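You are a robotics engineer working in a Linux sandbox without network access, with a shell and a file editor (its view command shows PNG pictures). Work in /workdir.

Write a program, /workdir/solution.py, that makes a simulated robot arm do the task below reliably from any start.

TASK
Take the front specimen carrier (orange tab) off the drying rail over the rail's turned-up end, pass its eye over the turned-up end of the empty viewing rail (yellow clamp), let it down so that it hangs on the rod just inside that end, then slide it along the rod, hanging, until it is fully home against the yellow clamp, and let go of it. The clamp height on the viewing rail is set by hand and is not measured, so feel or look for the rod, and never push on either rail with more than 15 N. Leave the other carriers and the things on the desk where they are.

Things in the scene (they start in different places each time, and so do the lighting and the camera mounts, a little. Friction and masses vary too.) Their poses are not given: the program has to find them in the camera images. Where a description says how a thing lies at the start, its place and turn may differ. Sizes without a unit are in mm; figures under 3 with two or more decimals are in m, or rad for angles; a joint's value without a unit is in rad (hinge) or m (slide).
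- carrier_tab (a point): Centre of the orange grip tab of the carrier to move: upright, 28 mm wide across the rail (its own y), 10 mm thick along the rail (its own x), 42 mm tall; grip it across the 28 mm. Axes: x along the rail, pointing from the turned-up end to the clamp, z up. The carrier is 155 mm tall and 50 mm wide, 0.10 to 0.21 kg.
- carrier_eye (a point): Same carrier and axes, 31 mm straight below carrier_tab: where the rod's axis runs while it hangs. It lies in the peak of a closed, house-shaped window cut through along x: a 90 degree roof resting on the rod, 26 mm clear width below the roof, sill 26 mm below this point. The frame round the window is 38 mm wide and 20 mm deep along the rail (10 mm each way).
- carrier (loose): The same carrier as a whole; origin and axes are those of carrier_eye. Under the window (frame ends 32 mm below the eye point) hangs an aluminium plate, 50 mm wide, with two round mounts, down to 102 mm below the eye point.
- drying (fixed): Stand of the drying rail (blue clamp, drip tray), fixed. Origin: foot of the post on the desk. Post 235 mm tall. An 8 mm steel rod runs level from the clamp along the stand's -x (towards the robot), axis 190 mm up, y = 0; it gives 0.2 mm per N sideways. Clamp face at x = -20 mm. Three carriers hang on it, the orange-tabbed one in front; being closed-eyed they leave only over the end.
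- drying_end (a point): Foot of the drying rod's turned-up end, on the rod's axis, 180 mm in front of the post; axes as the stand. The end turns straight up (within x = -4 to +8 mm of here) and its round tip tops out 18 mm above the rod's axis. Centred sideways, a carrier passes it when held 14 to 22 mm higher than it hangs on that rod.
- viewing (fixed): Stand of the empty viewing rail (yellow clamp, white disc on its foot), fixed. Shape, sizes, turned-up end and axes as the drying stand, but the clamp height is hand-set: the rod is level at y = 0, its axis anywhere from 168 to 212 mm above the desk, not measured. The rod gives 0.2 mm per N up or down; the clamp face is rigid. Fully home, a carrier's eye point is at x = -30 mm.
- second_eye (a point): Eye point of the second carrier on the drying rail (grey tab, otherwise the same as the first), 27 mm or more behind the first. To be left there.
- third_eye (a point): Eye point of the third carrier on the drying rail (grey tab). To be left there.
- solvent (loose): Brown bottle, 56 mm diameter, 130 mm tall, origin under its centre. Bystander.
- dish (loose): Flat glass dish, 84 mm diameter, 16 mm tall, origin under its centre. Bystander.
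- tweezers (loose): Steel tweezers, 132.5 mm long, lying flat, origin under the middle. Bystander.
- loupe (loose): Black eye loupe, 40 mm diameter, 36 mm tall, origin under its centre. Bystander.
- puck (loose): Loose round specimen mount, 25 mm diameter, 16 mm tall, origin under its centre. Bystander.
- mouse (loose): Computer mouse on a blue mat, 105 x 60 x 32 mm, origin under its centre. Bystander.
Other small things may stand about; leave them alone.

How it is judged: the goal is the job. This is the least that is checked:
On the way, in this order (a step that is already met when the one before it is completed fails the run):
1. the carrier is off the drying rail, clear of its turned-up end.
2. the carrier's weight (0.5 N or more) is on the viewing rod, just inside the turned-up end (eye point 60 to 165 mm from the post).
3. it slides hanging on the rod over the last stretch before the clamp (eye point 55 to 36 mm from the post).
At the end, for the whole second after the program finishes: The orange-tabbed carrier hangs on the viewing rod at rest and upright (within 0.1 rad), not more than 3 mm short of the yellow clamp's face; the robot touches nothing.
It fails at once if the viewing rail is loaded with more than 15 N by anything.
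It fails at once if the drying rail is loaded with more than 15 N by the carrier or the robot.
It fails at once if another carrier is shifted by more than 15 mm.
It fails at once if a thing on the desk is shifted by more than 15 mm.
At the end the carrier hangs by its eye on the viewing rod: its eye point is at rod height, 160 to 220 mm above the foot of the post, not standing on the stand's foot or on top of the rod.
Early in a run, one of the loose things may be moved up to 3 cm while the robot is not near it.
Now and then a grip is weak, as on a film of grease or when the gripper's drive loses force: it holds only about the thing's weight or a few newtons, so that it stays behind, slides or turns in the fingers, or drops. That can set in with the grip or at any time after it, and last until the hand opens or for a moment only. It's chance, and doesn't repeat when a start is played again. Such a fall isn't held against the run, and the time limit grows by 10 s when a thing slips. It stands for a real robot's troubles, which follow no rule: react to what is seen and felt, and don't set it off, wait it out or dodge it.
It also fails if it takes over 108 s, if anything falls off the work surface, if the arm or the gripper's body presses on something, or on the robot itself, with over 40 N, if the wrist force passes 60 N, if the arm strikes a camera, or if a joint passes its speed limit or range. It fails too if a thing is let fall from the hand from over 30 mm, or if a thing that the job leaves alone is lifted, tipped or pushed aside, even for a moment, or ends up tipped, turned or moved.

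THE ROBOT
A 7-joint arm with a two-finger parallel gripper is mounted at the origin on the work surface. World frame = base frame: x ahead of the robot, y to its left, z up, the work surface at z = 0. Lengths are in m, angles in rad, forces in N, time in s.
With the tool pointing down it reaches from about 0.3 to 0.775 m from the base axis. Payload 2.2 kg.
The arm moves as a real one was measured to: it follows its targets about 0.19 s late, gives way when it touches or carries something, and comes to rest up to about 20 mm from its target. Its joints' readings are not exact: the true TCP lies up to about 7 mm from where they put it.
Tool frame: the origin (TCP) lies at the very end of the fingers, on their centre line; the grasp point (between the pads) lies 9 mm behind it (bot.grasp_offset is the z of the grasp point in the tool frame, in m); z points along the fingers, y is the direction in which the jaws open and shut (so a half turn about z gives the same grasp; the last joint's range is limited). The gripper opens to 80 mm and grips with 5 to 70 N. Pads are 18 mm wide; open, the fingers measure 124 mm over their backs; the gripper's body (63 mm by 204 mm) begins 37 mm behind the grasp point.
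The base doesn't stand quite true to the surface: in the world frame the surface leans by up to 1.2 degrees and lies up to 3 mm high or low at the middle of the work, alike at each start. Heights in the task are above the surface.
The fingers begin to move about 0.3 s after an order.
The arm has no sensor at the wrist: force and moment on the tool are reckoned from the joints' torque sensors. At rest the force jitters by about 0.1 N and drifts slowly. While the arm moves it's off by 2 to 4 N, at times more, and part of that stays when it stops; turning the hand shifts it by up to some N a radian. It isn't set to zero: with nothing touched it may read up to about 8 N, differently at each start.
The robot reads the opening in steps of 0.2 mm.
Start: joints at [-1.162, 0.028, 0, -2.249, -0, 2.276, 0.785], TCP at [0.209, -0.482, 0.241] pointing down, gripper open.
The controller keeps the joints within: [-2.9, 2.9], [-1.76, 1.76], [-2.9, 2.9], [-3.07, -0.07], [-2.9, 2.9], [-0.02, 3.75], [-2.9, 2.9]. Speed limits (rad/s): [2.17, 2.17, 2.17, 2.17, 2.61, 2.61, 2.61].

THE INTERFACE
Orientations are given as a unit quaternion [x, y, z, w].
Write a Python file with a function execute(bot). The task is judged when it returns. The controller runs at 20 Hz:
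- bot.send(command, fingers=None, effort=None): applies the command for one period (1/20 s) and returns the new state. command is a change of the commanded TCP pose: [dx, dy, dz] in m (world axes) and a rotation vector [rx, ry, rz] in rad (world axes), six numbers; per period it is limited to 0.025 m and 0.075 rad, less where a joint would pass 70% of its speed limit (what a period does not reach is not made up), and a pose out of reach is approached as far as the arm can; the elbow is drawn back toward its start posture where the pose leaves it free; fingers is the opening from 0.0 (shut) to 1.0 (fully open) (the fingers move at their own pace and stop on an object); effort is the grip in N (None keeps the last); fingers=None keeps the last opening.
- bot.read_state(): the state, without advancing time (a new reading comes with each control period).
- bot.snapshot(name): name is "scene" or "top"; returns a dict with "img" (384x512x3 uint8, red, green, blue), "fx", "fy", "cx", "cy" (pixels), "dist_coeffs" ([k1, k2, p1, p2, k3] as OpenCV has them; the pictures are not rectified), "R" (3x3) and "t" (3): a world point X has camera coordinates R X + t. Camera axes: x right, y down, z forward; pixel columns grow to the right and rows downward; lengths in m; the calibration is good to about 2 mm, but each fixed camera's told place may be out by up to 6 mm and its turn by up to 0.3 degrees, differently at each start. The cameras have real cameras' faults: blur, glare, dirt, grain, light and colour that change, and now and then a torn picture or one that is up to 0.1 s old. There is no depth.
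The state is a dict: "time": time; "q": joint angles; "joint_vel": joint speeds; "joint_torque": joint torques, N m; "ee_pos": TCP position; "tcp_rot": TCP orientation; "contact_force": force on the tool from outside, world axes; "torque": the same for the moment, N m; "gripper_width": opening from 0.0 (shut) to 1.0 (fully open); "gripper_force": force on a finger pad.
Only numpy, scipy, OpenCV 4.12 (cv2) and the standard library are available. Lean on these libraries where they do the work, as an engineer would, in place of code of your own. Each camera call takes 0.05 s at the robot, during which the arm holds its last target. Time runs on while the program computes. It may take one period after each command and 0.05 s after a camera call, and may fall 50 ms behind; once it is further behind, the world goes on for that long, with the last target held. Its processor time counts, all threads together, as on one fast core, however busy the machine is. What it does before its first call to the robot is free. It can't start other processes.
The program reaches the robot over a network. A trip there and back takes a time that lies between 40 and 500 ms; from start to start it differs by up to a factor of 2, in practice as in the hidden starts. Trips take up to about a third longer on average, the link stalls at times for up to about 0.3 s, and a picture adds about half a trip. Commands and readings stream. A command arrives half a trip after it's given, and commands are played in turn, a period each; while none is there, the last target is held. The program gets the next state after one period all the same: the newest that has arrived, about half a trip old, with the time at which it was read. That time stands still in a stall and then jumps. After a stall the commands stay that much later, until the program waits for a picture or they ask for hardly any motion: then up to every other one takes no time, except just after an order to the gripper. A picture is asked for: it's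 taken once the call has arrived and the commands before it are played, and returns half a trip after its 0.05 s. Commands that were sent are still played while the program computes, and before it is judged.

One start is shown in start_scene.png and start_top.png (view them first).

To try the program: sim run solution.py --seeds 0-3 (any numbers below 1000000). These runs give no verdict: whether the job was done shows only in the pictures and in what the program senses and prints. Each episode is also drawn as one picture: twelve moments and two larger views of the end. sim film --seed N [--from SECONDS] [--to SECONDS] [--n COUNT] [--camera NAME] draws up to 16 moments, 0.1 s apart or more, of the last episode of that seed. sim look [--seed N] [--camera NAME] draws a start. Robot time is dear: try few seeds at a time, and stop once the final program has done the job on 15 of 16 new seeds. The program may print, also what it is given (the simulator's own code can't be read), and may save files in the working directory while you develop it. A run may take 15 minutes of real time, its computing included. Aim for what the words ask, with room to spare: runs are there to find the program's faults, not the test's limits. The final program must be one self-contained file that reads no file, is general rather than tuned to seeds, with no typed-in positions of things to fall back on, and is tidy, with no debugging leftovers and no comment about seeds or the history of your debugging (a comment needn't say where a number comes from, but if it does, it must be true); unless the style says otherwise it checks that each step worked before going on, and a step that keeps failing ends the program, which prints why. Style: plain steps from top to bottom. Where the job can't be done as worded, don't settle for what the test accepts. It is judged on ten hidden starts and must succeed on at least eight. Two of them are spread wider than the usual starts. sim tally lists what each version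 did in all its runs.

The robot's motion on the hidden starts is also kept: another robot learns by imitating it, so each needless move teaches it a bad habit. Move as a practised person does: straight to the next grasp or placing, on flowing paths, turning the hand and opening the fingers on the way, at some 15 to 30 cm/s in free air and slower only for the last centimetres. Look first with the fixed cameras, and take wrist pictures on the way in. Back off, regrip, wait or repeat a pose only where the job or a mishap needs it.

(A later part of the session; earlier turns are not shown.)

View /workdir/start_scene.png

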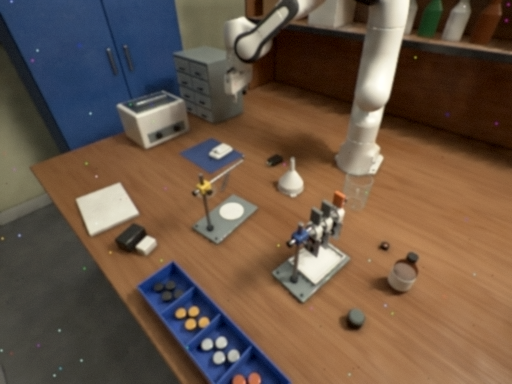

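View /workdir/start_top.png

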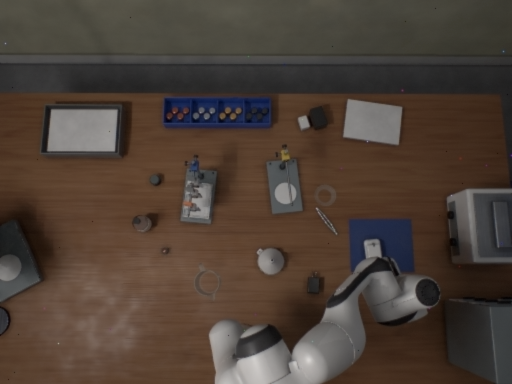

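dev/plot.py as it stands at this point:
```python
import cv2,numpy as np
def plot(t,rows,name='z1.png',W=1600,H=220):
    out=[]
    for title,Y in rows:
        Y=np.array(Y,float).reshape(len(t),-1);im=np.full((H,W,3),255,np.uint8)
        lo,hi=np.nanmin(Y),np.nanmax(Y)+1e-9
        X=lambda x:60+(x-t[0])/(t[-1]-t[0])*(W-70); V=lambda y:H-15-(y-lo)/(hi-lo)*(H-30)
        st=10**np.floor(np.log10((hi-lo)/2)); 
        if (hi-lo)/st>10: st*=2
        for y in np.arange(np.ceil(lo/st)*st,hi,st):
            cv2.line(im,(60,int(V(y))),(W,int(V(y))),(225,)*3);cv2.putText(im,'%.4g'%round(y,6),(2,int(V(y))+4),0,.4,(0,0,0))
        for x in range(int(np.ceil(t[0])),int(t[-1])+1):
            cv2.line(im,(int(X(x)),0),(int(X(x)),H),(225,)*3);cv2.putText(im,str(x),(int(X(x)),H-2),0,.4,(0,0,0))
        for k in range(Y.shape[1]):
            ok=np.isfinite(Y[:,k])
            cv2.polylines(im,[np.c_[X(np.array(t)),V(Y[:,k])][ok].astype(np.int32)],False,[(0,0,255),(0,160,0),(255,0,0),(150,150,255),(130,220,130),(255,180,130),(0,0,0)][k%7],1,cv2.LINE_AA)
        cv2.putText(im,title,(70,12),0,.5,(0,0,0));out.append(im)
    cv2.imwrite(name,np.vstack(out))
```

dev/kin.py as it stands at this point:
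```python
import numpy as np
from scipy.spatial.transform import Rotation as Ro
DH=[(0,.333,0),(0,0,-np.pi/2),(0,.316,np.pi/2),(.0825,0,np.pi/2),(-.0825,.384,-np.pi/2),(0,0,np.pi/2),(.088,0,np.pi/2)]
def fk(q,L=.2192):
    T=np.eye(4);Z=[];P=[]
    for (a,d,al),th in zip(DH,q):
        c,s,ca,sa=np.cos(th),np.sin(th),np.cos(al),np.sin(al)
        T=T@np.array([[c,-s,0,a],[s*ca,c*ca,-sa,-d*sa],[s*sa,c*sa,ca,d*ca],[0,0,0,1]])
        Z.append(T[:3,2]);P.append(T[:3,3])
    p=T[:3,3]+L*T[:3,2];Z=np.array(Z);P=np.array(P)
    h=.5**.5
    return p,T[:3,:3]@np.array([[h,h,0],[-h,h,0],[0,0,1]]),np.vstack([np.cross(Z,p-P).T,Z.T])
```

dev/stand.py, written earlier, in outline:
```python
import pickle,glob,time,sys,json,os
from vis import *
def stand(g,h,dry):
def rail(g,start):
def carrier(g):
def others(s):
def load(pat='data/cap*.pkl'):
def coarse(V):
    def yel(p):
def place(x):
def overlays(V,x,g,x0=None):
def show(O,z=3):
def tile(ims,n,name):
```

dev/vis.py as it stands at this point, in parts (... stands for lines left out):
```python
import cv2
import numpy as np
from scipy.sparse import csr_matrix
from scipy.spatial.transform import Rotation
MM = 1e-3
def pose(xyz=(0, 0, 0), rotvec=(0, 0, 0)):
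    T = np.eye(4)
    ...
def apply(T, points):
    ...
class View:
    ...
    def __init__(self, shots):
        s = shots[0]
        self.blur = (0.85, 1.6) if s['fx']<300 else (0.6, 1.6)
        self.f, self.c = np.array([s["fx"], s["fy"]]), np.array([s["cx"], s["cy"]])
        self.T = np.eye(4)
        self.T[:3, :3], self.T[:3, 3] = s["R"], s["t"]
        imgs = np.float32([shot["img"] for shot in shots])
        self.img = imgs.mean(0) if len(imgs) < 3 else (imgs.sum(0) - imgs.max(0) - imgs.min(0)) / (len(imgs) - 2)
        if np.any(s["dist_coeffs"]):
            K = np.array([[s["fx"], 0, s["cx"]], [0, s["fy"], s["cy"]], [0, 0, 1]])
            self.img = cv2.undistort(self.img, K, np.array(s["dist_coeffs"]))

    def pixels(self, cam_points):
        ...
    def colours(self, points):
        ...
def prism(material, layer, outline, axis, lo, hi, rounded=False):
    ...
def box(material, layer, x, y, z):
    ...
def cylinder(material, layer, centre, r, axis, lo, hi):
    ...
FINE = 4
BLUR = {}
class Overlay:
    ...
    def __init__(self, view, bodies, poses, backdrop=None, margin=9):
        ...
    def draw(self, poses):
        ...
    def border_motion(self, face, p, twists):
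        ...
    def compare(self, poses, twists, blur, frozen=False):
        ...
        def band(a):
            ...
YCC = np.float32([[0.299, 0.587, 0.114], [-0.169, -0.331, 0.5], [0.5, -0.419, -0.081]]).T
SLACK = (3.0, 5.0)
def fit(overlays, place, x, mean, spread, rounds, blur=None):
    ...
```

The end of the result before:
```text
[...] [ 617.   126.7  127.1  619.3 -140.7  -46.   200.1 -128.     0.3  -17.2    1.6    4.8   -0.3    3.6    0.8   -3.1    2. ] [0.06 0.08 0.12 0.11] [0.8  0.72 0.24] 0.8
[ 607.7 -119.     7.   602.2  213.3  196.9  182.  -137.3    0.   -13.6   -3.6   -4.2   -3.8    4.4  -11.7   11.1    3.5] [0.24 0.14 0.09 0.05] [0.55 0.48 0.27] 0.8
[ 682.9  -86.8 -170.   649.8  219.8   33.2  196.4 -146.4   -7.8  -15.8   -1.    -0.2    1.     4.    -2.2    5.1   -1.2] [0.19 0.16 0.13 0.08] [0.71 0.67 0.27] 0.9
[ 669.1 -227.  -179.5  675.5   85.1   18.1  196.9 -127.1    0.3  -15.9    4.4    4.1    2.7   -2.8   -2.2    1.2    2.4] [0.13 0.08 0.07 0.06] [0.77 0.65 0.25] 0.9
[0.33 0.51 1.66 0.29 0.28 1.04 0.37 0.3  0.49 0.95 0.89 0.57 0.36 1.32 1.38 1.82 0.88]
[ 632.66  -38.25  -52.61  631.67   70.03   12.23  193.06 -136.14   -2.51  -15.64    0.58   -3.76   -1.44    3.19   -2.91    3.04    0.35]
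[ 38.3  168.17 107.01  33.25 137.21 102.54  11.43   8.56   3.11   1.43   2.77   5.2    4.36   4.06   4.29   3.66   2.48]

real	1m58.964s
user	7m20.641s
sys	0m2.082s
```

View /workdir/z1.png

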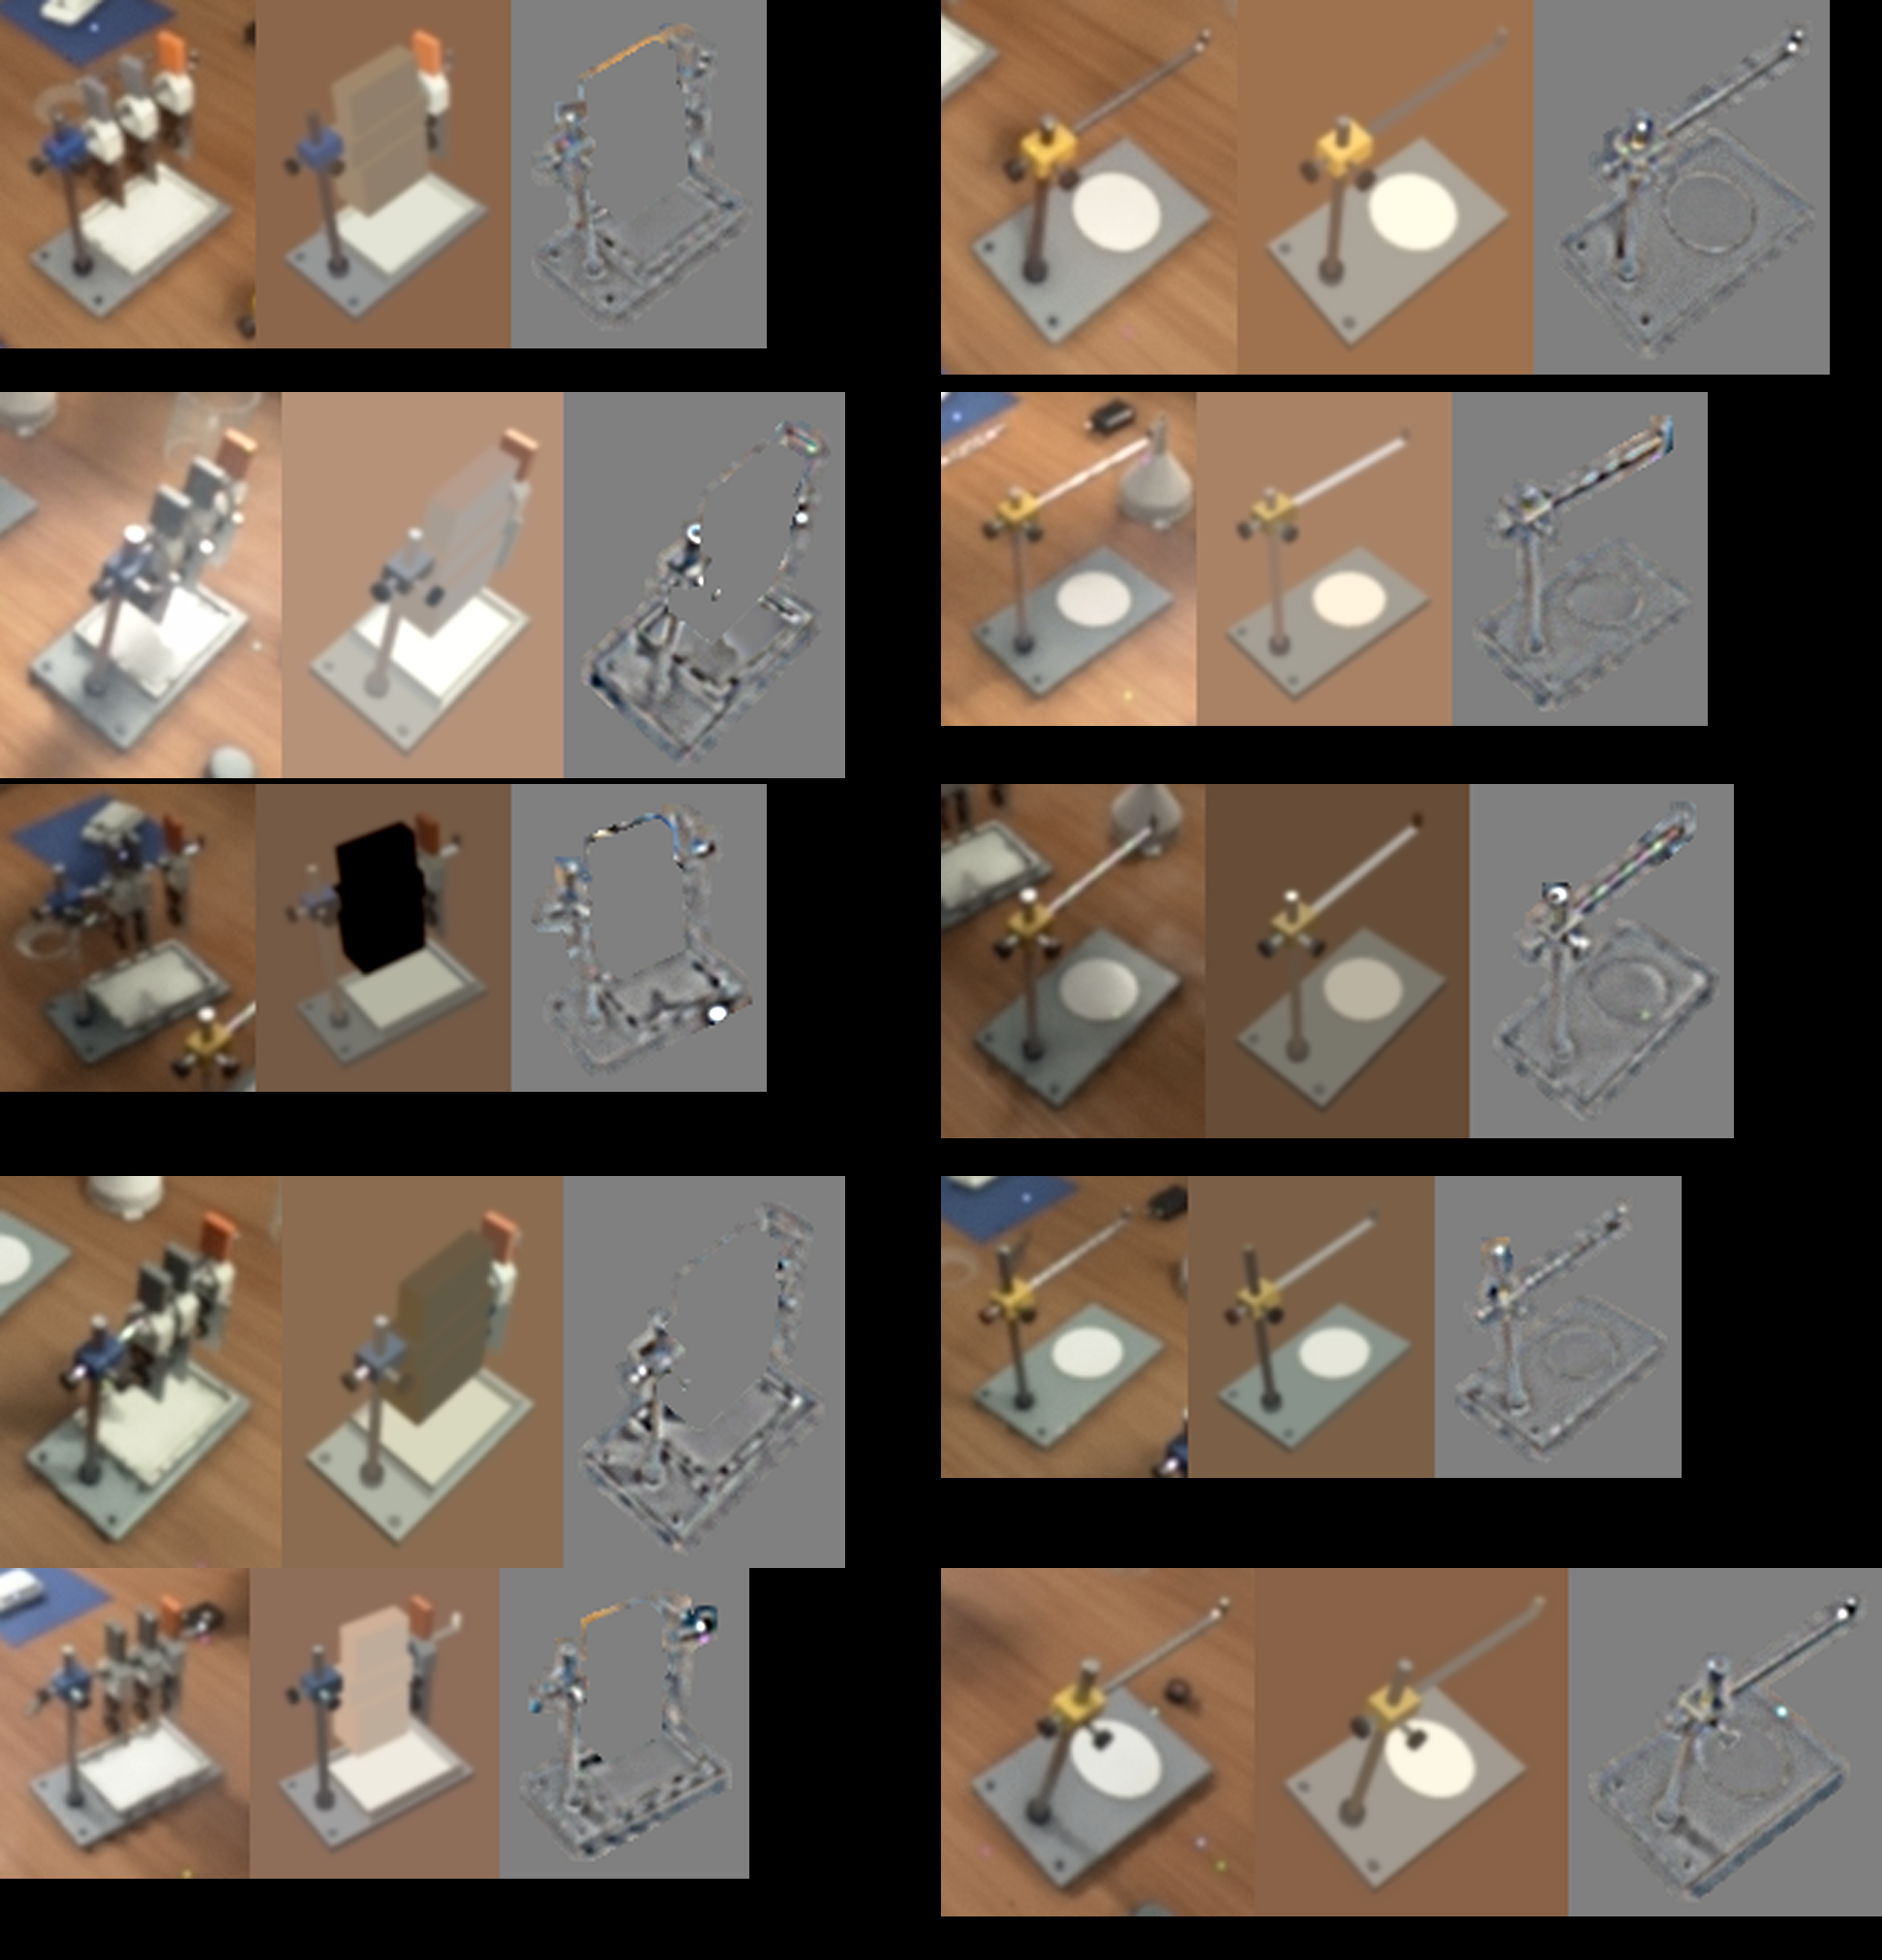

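```bash
cd /workdir; cat > dev/armc.py <<'E'
from scipy.interpolate import CubicSpline
from scipy.optimize import brentq

PERIOD = 0.05
DH = [(0, 0.333, 0), (0, 0, -1), (0, 0.316, 1), (0.0825, 0, 1), (-0.0825, 0.384, -1), (0, 0, 1), (0.088, 0, 1)]
FLANGE, TOOL = 0.107, 0.2192
JOINT_SPRING = np.diag([41.2, 30.0, 39.2, 22.0, 29.7, 23.6, 18.0])
JOINT_DAMPER = np.diag([3.07, 6.09, 1.39, 4.33, 1.36, 1.16, 0.9])
FLANGE_SPRING = np.diag([380.0] * 3 + [14.0] * 3)
FLANGE_DAMPER = np.diag([17.2] * 3 + [1.25] * 3)
JOINT_FRICTION = np.array([0.80, 0.96, 0.78, 0.885, 0.61, 0.80, 0.69])
JOINT_BIAS = np.array([0.07, -0.28, -0.2, 1.08, -0.15, -0.02, -0.05])
ELBOW_PULL = 0.0478


def kinematics(q):
    """TCP pose, and the Jacobians at the TCP and at the flange."""
    T, axes, origins = np.eye(4), np.zeros((7, 3)), np.zeros((7, 3))
    for i, (a, d, sa) in enumerate(DH):
        c, s, ca = np.cos(q[i]), np.sin(q[i]), 1 - abs(sa)
        T = T @ [[c, -s, 0, a], [s * ca, c * ca, -sa, -d * sa], [s * sa, c * sa, ca, d * ca], [0, 0, 0, 1]]
        axes[i], origins[i] = T[:3, 2], T[:3, 3]
    J = [np.vstack([np.cross(axes, origins[6] + axes[6] * L - origins).T, axes.T]) for L in (TOOL, FLANGE)]
    return T @ pose([0, 0, TOOL], [0, 0, -np.pi / 4]), *J


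def difference(A, B):
    """Shift and turn (world axes) that take pose B to pose A."""
    return np.r_[A[:3, 3] - B[:3, 3], Rotation.from_matrix(A[:3, :3] @ B[:3, :3].T).as_rotvec()]


def shifted(T, d):
    S = pose(T[:3, 3] + d[:3], d[3:])
    S[:3, :3] = S[:3, :3] @ T[:3, :3]
    return S


class Arm:
    """Follows TCP paths closely by leading the springy, sticky joints with the commanded pose."""

    def __init__(self, bot):
        self.bot, self.state = bot, bot.read_state()
        self.q = np.array(self.state["q"])
        self.q_command, self.sliding = self.q.copy(), np.zeros(7)
        self.goal = self.command = self.measured()
        self.planned = [self.goal] * 8
        self.sag, self.load = np.zeros(6), np.zeros(3)
        self.off_path = np.zeros(6)
        self.fingers = self.effort = None
        self.log = []

    def measured(self):
        return pose(self.state["ee_pos"], Rotation.from_quat(self.state["tcp_rot"]).as_rotvec())

    def step(self, goal, trim=1.0):
        """One period towards goal; trim is, per axis, how far measured errors are corrected."""
        self.goal = goal
        T, J, Jf = kinematics(self.q)
        K = JOINT_SPRING + Jf.T @ FLANGE_SPRING @ Jf
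        D = JOINT_DAMPER + Jf.T @ FLANGE_DAMPER @ Jf
        give, elbow = np.linalg.inv(K), np.linalg.svd(J)[2][6]
        needed = np.linalg.pinv(J) @ difference(shifted(goal, -self.sag), T)
        drawn = self.q_command - ELBOW_PULL * self.q_command[2] * elbow[2] * elbow

        def lead(swing):
            dq = needed + swing * elbow
            sliding = np.clip(self.sliding + np.clip(dq / 0.0006, -0.7, 0.7), -1, 1)
            torque = D @ dq / PERIOD + JOINT_FRICTION * sliding - JOINT_BIAS - J[:3].T @ self.load
            return self.q + dq, sliding, self.q + dq + give @ torque

        self.q, self.sliding, self.q_command = lead(brentq(lambda s: elbow @ (lead(s)[2] - drawn), -0.3, 0.3, xtol=1e-6))
        change = difference(kinematics(self.q_command)[0], self.command)
        change /= max(1, np.linalg.norm(change[:3]) / 0.024, np.linalg.norm(change[3:]) / 0.072)
        self.command = shifted(self.command, change)
        before, self.state = self.state["time"], self.bot.send(change, self.fingers, self.effort)
        self.planned = self.planned[1:] + [kinematics(self.q)[0]]
        if self.state["time"] > before:
            errors = [difference(self.measured(), P) - self.sag for P in self.planned[:6]]
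            self.off_path = min(errors, key=lambda e: np.linalg.norm(e[:3]))
            slow = np.linalg.norm(difference(self.planned[0], self.planned[-1]) * [1, 1, 1, 0.2, 0.2, 0.2]) < 0.025
            self.sag += 0.15 * slow * trim * self.off_path
        self.log.append(dict(goal=goal, cmd=self.command, plan=self.planned[-1], s=self.state, sag=self.sag.copy(), off=self.off_path, q=self.q, qc=self.q_command, load=self.load.copy(), change=change))

    def path(self, poses, speed):
        """Poses, a period apart, along a smooth curve from the present goal through the given ones."""
        knots = np.array([np.zeros(6)] + [difference(P, self.goal) for P in poses])
        along = np.r_[0, np.cumsum(np.linalg.norm(np.diff(knots, axis=0) * [1, 1, 1, 0.2, 0.2, 0.2], axis=1) + 1e-6)]
        ramp = min(speed / 0.35, np.sqrt(along[-1] / 0.35)) + 0.2
        t = np.arange(PERIOD / 2, max(along[-1] / speed + ramp, 2 * ramp), PERIOD)
        pace = np.sin(np.pi / 2 * np.minimum(np.minimum(t, t[::-1]) / ramp, 1)) ** 2
        return [shifted(self.goal, d) for d in CubicSpline(along, knots)(np.cumsum(pace) / pace.sum() * along[-1])]

    def move(self, poses, speed, trim=1.0):
        for P in self.path(poses, speed):
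            self.step(P, trim)

    def hold(self, seconds, trim=1.0):
        for _ in range(round(seconds / PERIOD)):
            self.step(self.goal, trim)
E
cat > dev/t1_main.py <<'E'
def execute(bot):
    import pickle
    sh={'scene':[],'top':[]}
    for c in ('scene','top','scene','top','scene'): sh[c].append(bot.snapshot(c))
    V=[View(sh['scene']),View(sh['top'])];x=solve(V)[0];P=place(x)
    arm=Arm(bot);DOWN=pose([0,0,0],[np.pi,0,0]);C=P[0][2];W=P[1][1];pics=[]
    def pic(tag):
        arm.hold(.5);pics.append((tag,len(arm.log),[bot.snapshot('scene'),bot.snapshot('scene')],[bot.snapshot('top')],bot.read_state()))
    H=C@pose([0,0,.07])@DOWN;arm.fingers=.7
    mid=shifted(arm.goal,difference(H,arm.goal)*.55);mid[2,3]=.31
    arm.move([mid,H],.28);pic('hover')
    arm.move([C@pose([0,0,.09])@DOWN],.05);arm.hold(.3)
    arm.move([C@pose([-.06,0,.09])@DOWN],.025);arm.hold(.3)
    arm.move([W@pose([-.21,0,.11])@DOWN],.2);pic('front')
    arm.move([W@pose([-.16,0,.11])@DOWN],.025);arm.hold(.3)
    arm.move([W@pose([-.16,0,.09])@DOWN],.03);arm.hold(.3)
    arm.move([W@pose([-.03,0,.09])@DOWN],.06);pic('home')
    n=int(abs(sh['top'][0]['t'][0])*1e7)%10000;print(n)
    pickle.dump(dict(sh,log=arm.log,pics=pics,x=x),open('/workdir/data/h%04d.pkl'%n,'wb'))
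E
sed -i 's/(0.85, 1.6) if/(0.98, 1.97) if/; s/(0.6, 1.6)$/(0.58, 1.66)/' dev/vis.py
(cat dev/vis.py; sed -n '/^G=/,/^if __name__/p' dev/stand.py | sed '$d' | sed "s#^if os.path.exists.*#G.update($(cat dev/G.json))#"; cat dev/armc.py dev/t1_main.py) > dev/t1.py
sim run dev/t1.py --seeds 21-24
cat > dev/pl.py <<'E'
import pickle,sys,numpy as np
from plot import plot
from scipy.spatial.transform import Rotation as Ro
d=pickle.load(open(sys.argv[1],'rb'));L=d['log'];t=np.arange(len(L))*.05
g=np.array([l['goal'][:3,3] for l in L]);p=np.array([l['s']['ee_pos'] for l in L]);k=4
gd=np.vstack([g[:k],g[:-k]]);c=np.array([l['cmd'][:3,3] for l in L])
r=np.array([(Ro.from_quat(l['s']['tcp_rot'])*Ro.from_matrix(L[max(i-k,0)]['goal'][:3,:3]).inv()).as_rotvec() for i,l in enumerate(L)])
plot(t,[('vel',np.clip(np.gradient(p,axis=0)*20e3,-80,80)),('err',np.clip((p-gd)*1e3,-8,8)),('off',np.clip([l['off'][:3]*1e3 for l in L],-8,8)),('sag',[l['sag'][:3]*1e3 for l in L]),('rot',np.clip(r*57.3,-2,2)),('cmd-goal',np.clip((c-g)*1e3,-20,20)),('F',[l['s']['contact_force'] for l in L]),('grip',[[l['s']['gripper_width']*80,l['s']['gripper_force']] for l in L])],sys.argv[2],H=170)
E
for f in $(ls data/h*.pkl | head -1); do python3 dev/pl.py $f z1.png; done
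```

View /workdir/z1.png

```text
seed 21: stopped at 1.09 s: the program stopped with an error, or used up its computing time (1.09 s)
  peaks (forces smoothed over 0.04 s; joint_speed as a share of its limit): {'wrist_N': 0.06, 'joint_speed': 0.0}
  printed:
    /workdir/dev/t1.py:137: RuntimeWarning: invalid value encountered in divide
      z = (normal * a).sum(1)[front] / (normal[front] * ray).sum(1)
    /workdir/dev/t1.py:118: RuntimeWarning: invalid value encountered in cast
      uv = np.round(((self.view.pixels(p) - self.lo + 0.5) * FINE - 0.5) * 16).astype(np.int32)
    /workdir/dev/t1.py:178: RuntimeWarning: invalid value encountered in divide
      white = np.linalg.cholesky(np.linalg.inv((r * wt).T @ r / wt.sum() + 0.3 * np.eye(len(channels))))
    /workdir/dev/t1.py:180: RuntimeWarning: invalid value encountered in scalar divide
      misfit.append((wt * r ** 2).sum() / (wt * y ** 2).sum())
    Traceback (most recent call last):
      File "/workdir/dev/t1.py", line 400, in execute
        V=[View(sh['scene']),View(sh['top'])];x=solve(V)[0];P=place(x)
                                                ~~~~~^^^
      File "/workdir/dev/t1.py", line 294, in solve
        x,C,mis=fit(overlays(V,x,g),place,x,m,SP,4,(1.5,2))
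                ~~~^^^^^^^^^^^^^^^^^^^^^^^^^^^^^^^^^^^^^^^^
      File "/workdir/dev/t1.py", line 209, in fit
        Hi, gi, misfit = overlay.compare(poses[i], twists, blur or overlay.view.blur)
                         ~~~~~~~~~~~~~~~^^^^^^^^^^^^^^^^^^^^^^^^^^^^^^^^^^^^^^^^^^^^^
      File "/workdir/dev/t1.py", line 185, in compare
        G = gather @ (shift[:, :, None] * (step @ white)[:, None]).reshape(len(pixel), -1)
                     ~~~~~~~~~~~~~~~~~~~~~~~~~~~~~~~~~~~~~~~~~~~~~~~~~~~~~^^^^^^^^^^^^^^^^
    ValueError: cannot reshape array of size 0 into shape (0,newaxis)
seed 22: ran (22.61 s, 0.8 s of it while the program computed)
  peaks (forces smoothed over 0.04 s; joint_speed as a share of its limit): {'wrist_N': 0.8, 'joint_speed': 0.18}
  printed:
    7597
seed 23: ran (23.19 s, 0.88 s of it while the program computed)
  peaks (forces smoothed over 0.04 s; joint_speed as a share of its limit): {'wrist_N': 0.81, 'joint_speed': 0.34}
  printed:
    2980
seed 24: ran (23.81 s, 0.82 s of it while the program computed)
  peaks (forces smoothed over 0.04 s; joint_speed as a share of its limit): {'wrist_N': 0.83, 'joint_speed': 0.21}
  printed:
    3919
seed 22 drawn, picture: /workdir/pics/film_27_22.png
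seed 23 drawn, picture: /workdir/pics/film_27_23.png
seed 24 drawn, picture: /workdir/pics/film_27_24.png
4 run
```

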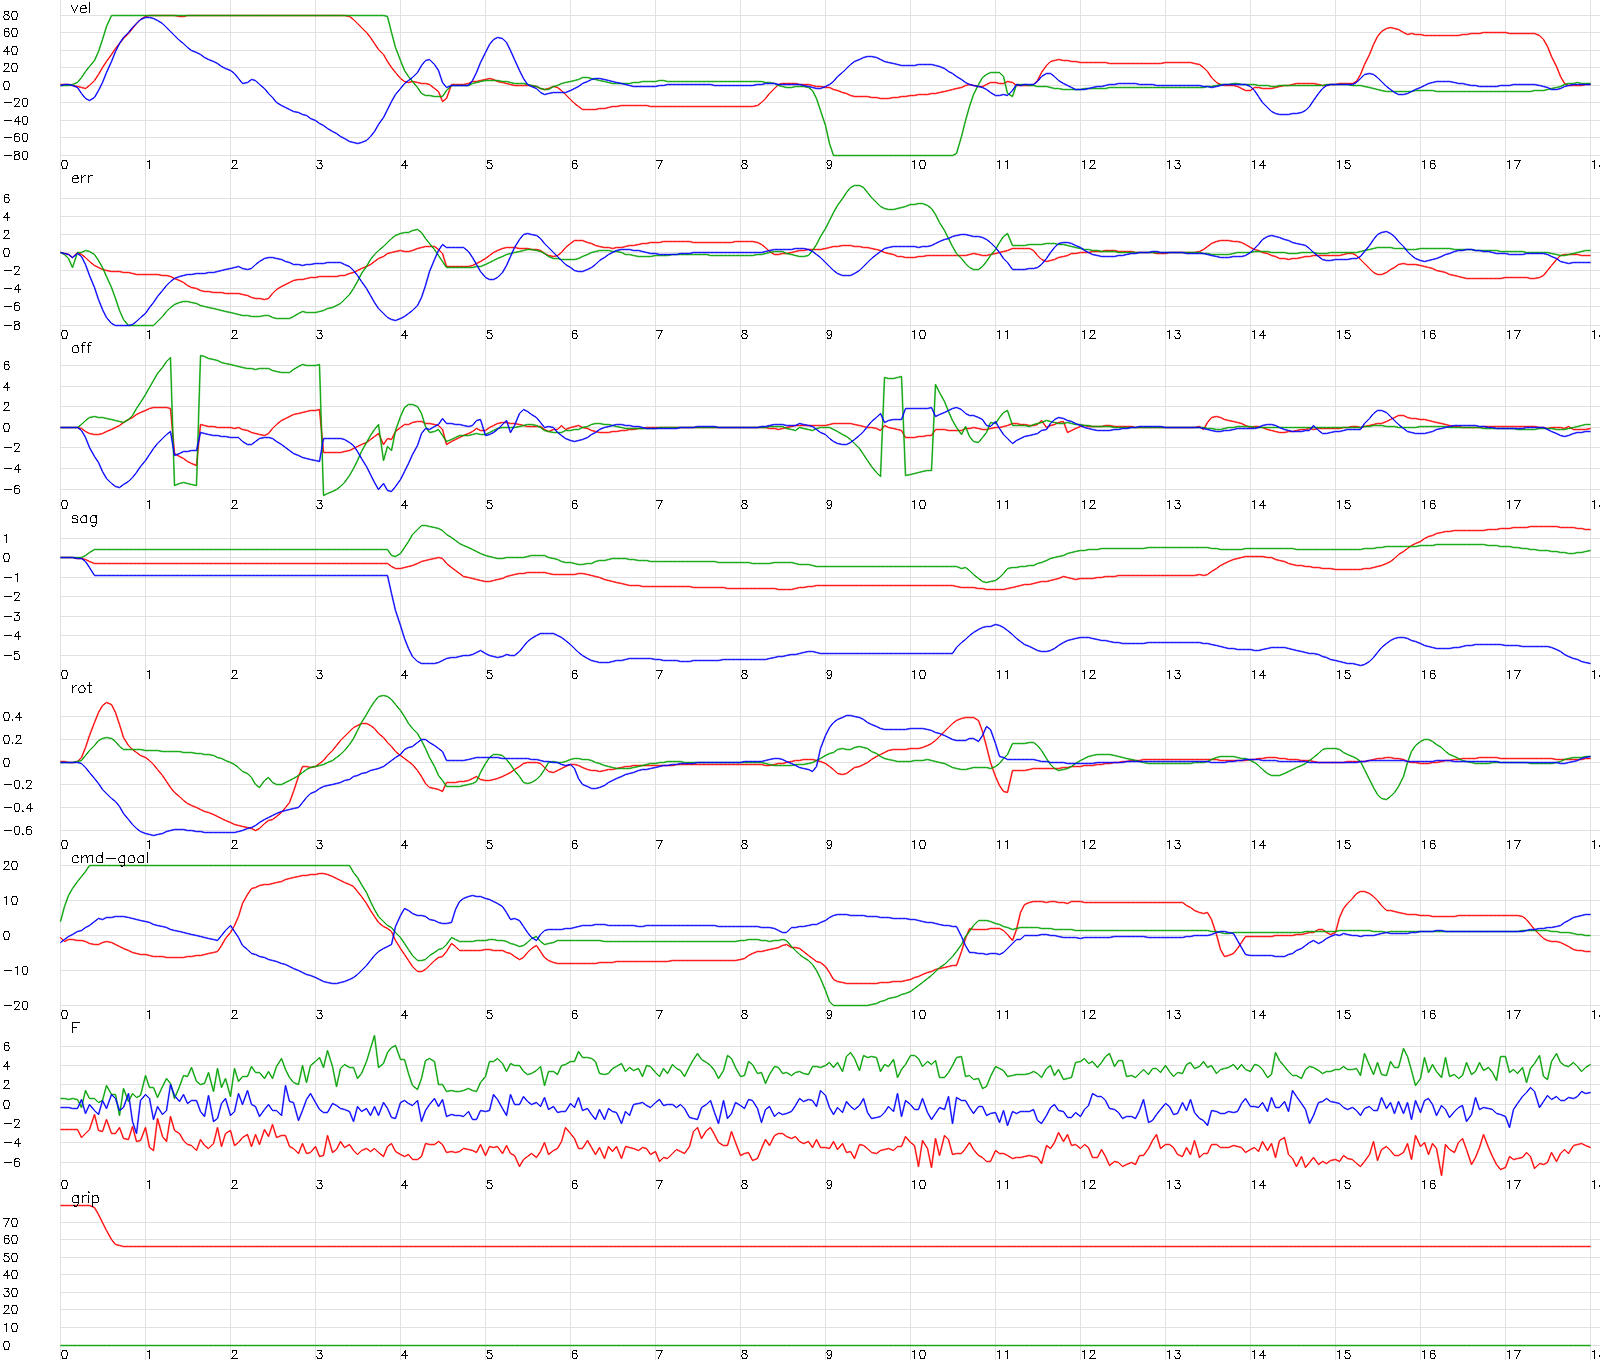

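```bash
cd /workdir; cat > dev/c2.py <<'E'
import pickle,glob,numpy as np,sys
from plot import plot
from kin import *
from scipy.optimize import least_squares
import multiprocessing as mp
np.set_printoptions(precision=4,suppress=True,linewidth=150)
q0=np.array([-1.162,0.028,0,-2.249,0,2.276,0.785]);h=.025
I=lambda T,tt,A:np.array([np.interp(T,tt,a) for a in A.T]).T
def prep(f):
    d=pickle.load(open(f,'rb'))
    if 'arm' in f: log=d[0][:440];C=[(l[0],Ro.from_quat(l[1])) for l in log];S=[l[2] for l in log]
    else: C=[(l['cmd'][:3,3],Ro.from_matrix(l['cmd'][:3,:3])) for l in d['log']];S=[l['s'] for l in d['log']]
    q=np.array([s['q'] for s in S]);t=np.array([s['time'] for s in S]);t=t-t[3]+.15;t[:3]=[0,.05,.1]
    tc=np.arange(len(t))*.05; tc=tc+np.maximum.accumulate(t-tc)
    def cmd(k,dz):
        qc=[];x=q0.copy()
        for p1,R1 in C:
            for i in range(3):
                p,R,J=fk(x);e=np.r_[p1+[0,0,dz]-p,(R1*Ro.from_matrix(R).inv()).as_rotvec()];Jp=np.linalg.pinv(J)
                x=x+Jp@e+(np.eye(7)-Jp@J)[:,2]*(-x[2])*(k if i==0 else 0)
            qc.append(x)
        return np.array(qc)
    qa=cmd(.05,0);ts=np.arange(0,t[-1],h)
    return dict(q=q,t=t,tc=tc,ts=ts,qa=qa,dk=(cmd(.052,0)-qa)/.002,dz=(cmd(.05,.002)-qa)/.002,J=np.array([fk(x,.107)[2] for x in I(ts,t,q)]),Jq=np.array([fk(x)[2] for x in q]))
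DD=[prep(f) for f in ['data/arm7942.pkl']+sorted(glob.glob('data/h*.pkl'))[:3]]
def sim(a):
    P,k=a;d=DD[k];ts=d['ts']
    n=len(P);Kq=P[:,:7];Kx=np.c_[P[:,[7]*3],P[:,[8]*3]];Dq=P[:,9:16];Dx=np.c_[P[:,[16]*3],P[:,[17]*3]];f=P[:,18:25];b=P[:,25:32]
    Mq=P[:,35:42];Mx=np.c_[P[:,[42]*3],np.zeros((n,3))]
    C=np.array([I(ts-p[44+k],d['tc'],d['qa']+d['dk']*(p[33]-.05)+d['dz']*p[34]) for p in P])
    x=np.tile(d['q'][0],(n,1));v=np.zeros((n,7));o=[];E=np.eye(7)
    for i in range(len(ts)):
        J=d['J'][i];K,D,M=[(J.T*X[:,None])@J+Q[:,:,None]*E for X,Q in((Kx,Kq),(Dx,Dq),(Mx,Mq))]
        A=D+K*h+M/h;r=np.einsum('nij,nj->ni',K,C[:,i]-x)+b+P[:,43:44]*J[2]+np.einsum('nij,nj->ni',M,v)/h
        for it in range(6):
            for j in range(7):
                u=r[:,j]-(A[:,j]*v).sum(1)+A[:,j,j]*v[:,j];v[:,j]=(u-np.clip(u,-f[:,j],f[:,j]))/A[:,j,j]
        x=x+v*h;o.append(x)
    o=np.array(o);e=np.array([I(d['t'],ts+h,o[:,k]) for k in range(n)])-d['q']
    return e,np.einsum('tij,ntj->nti',d['Jq'][:,:3],e)
P0=np.r_[40,30,45,23,32,24,15,400,15,3,6,2,4.5,1.5,1.2,1,20,1.3,.8,1,.8,.9,.6,.8,.6,np.zeros(7),0,.05,0,[.3,.3,.2,.2,.05,.05,.05],1,0,[.2]*4]
S=np.r_[P0[:25]*.5,np.ones(7)*.3,.1,.01,.003,P0[35:43],1,[.1]*4];S[1]=.1
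pool=mp.Pool(4)
def res(P):
    R=pool.map(sim,[(P,k) for k in range(4)])
    return np.hstack([np.c_[d.reshape(len(P),-1)/.003,c.reshape(len(P),-1)/.0005] for d,c in R]+[(P-P0)/S*3])
def jac(p):
    r=res(np.vstack([p,p+np.diag(S*.01)]));return ((r[1:]-r[0])/(S*.01)[:,None]).T
lo=np.full(len(P0),-np.inf);lo[:25]=0.01;lo[35:43]=.005
r=least_squares(lambda p:res(p[None])[0],P0,jac,x_scale=S,loss='soft_l1',max_nfev=30,bounds=(lo,np.inf))
p=r.x;print(r.cost);print('Kq',p[:7],'Kx',p[7:9],'\nDq',p[9:16],p[16:18],'\nf',p[18:25],'\nb',p[25:32],'k,dz',p[33:35],'\nM',p[35:43],'Fz',p[43],p[44:])
t=np.arange(330)*.05
plot(t,[('x',np.clip(sim((p[None],k))[1][0,:330]*1e3,-3,3)) for k in range(4)],'z1.png',H=200)
E
export OMP_NUM_THREADS=1 OPENBLAS_NUM_THREADS=1; time python3 dev/c2.py
cat > dev/hv.py <<'E'
import pickle,glob
from stand import *
ims=[]
for f in sorted(glob.glob('data/h*.pkl')):
    d=pickle.load(open(f,'rb'))
    for tag,n,sc,tp,s in d['pics'][:2]:
        for sh,r,z,up in((sc,50,5,.05),(tp,50,5,.1)):
            v=View(sh);u,w=v.pixels(apply(v.T,s['ee_pos']+[0,0,up])).astype(int)
            ims.append(cv2.resize(v.img[w-r:w+r,u-r:u+r],None,fx=z,fy=z,interpolation=cv2.INTER_CUBIC))
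tile(ims,4,'z2.png')
E
python3 dev/hv.py
```

View /workdir/z1.png

View /workdir/z2.png

```text
11104.752114253351
Kq [35.6623 29.9963 51.6779 18.9757 34.4169 19.9295  5.7743] Kx [292.9958   8.8381] 
Dq [3.6631 6.4623 9.571  4.4355 3.5299 1.4903 0.4976] [21.0453  1.0757] 
f [0.5916 0.882  0.4701 0.7311 0.6346 0.6421 0.262 ] 
b [-0.1512 -0.3937  0.3615  1.045  -0.2064 -0.0286 -0.0355] k,dz [ 0.0408 -0.0047] 
M [0.3775 0.7586 0.005  0.005  0.005  0.0614 0.026  3.0199] Fz -0.3886343376400619 [0.1724 0.1621 0.2404 0.2098]

real	0m20.297s
user	0m57.630s
sys	0m0.485s
```

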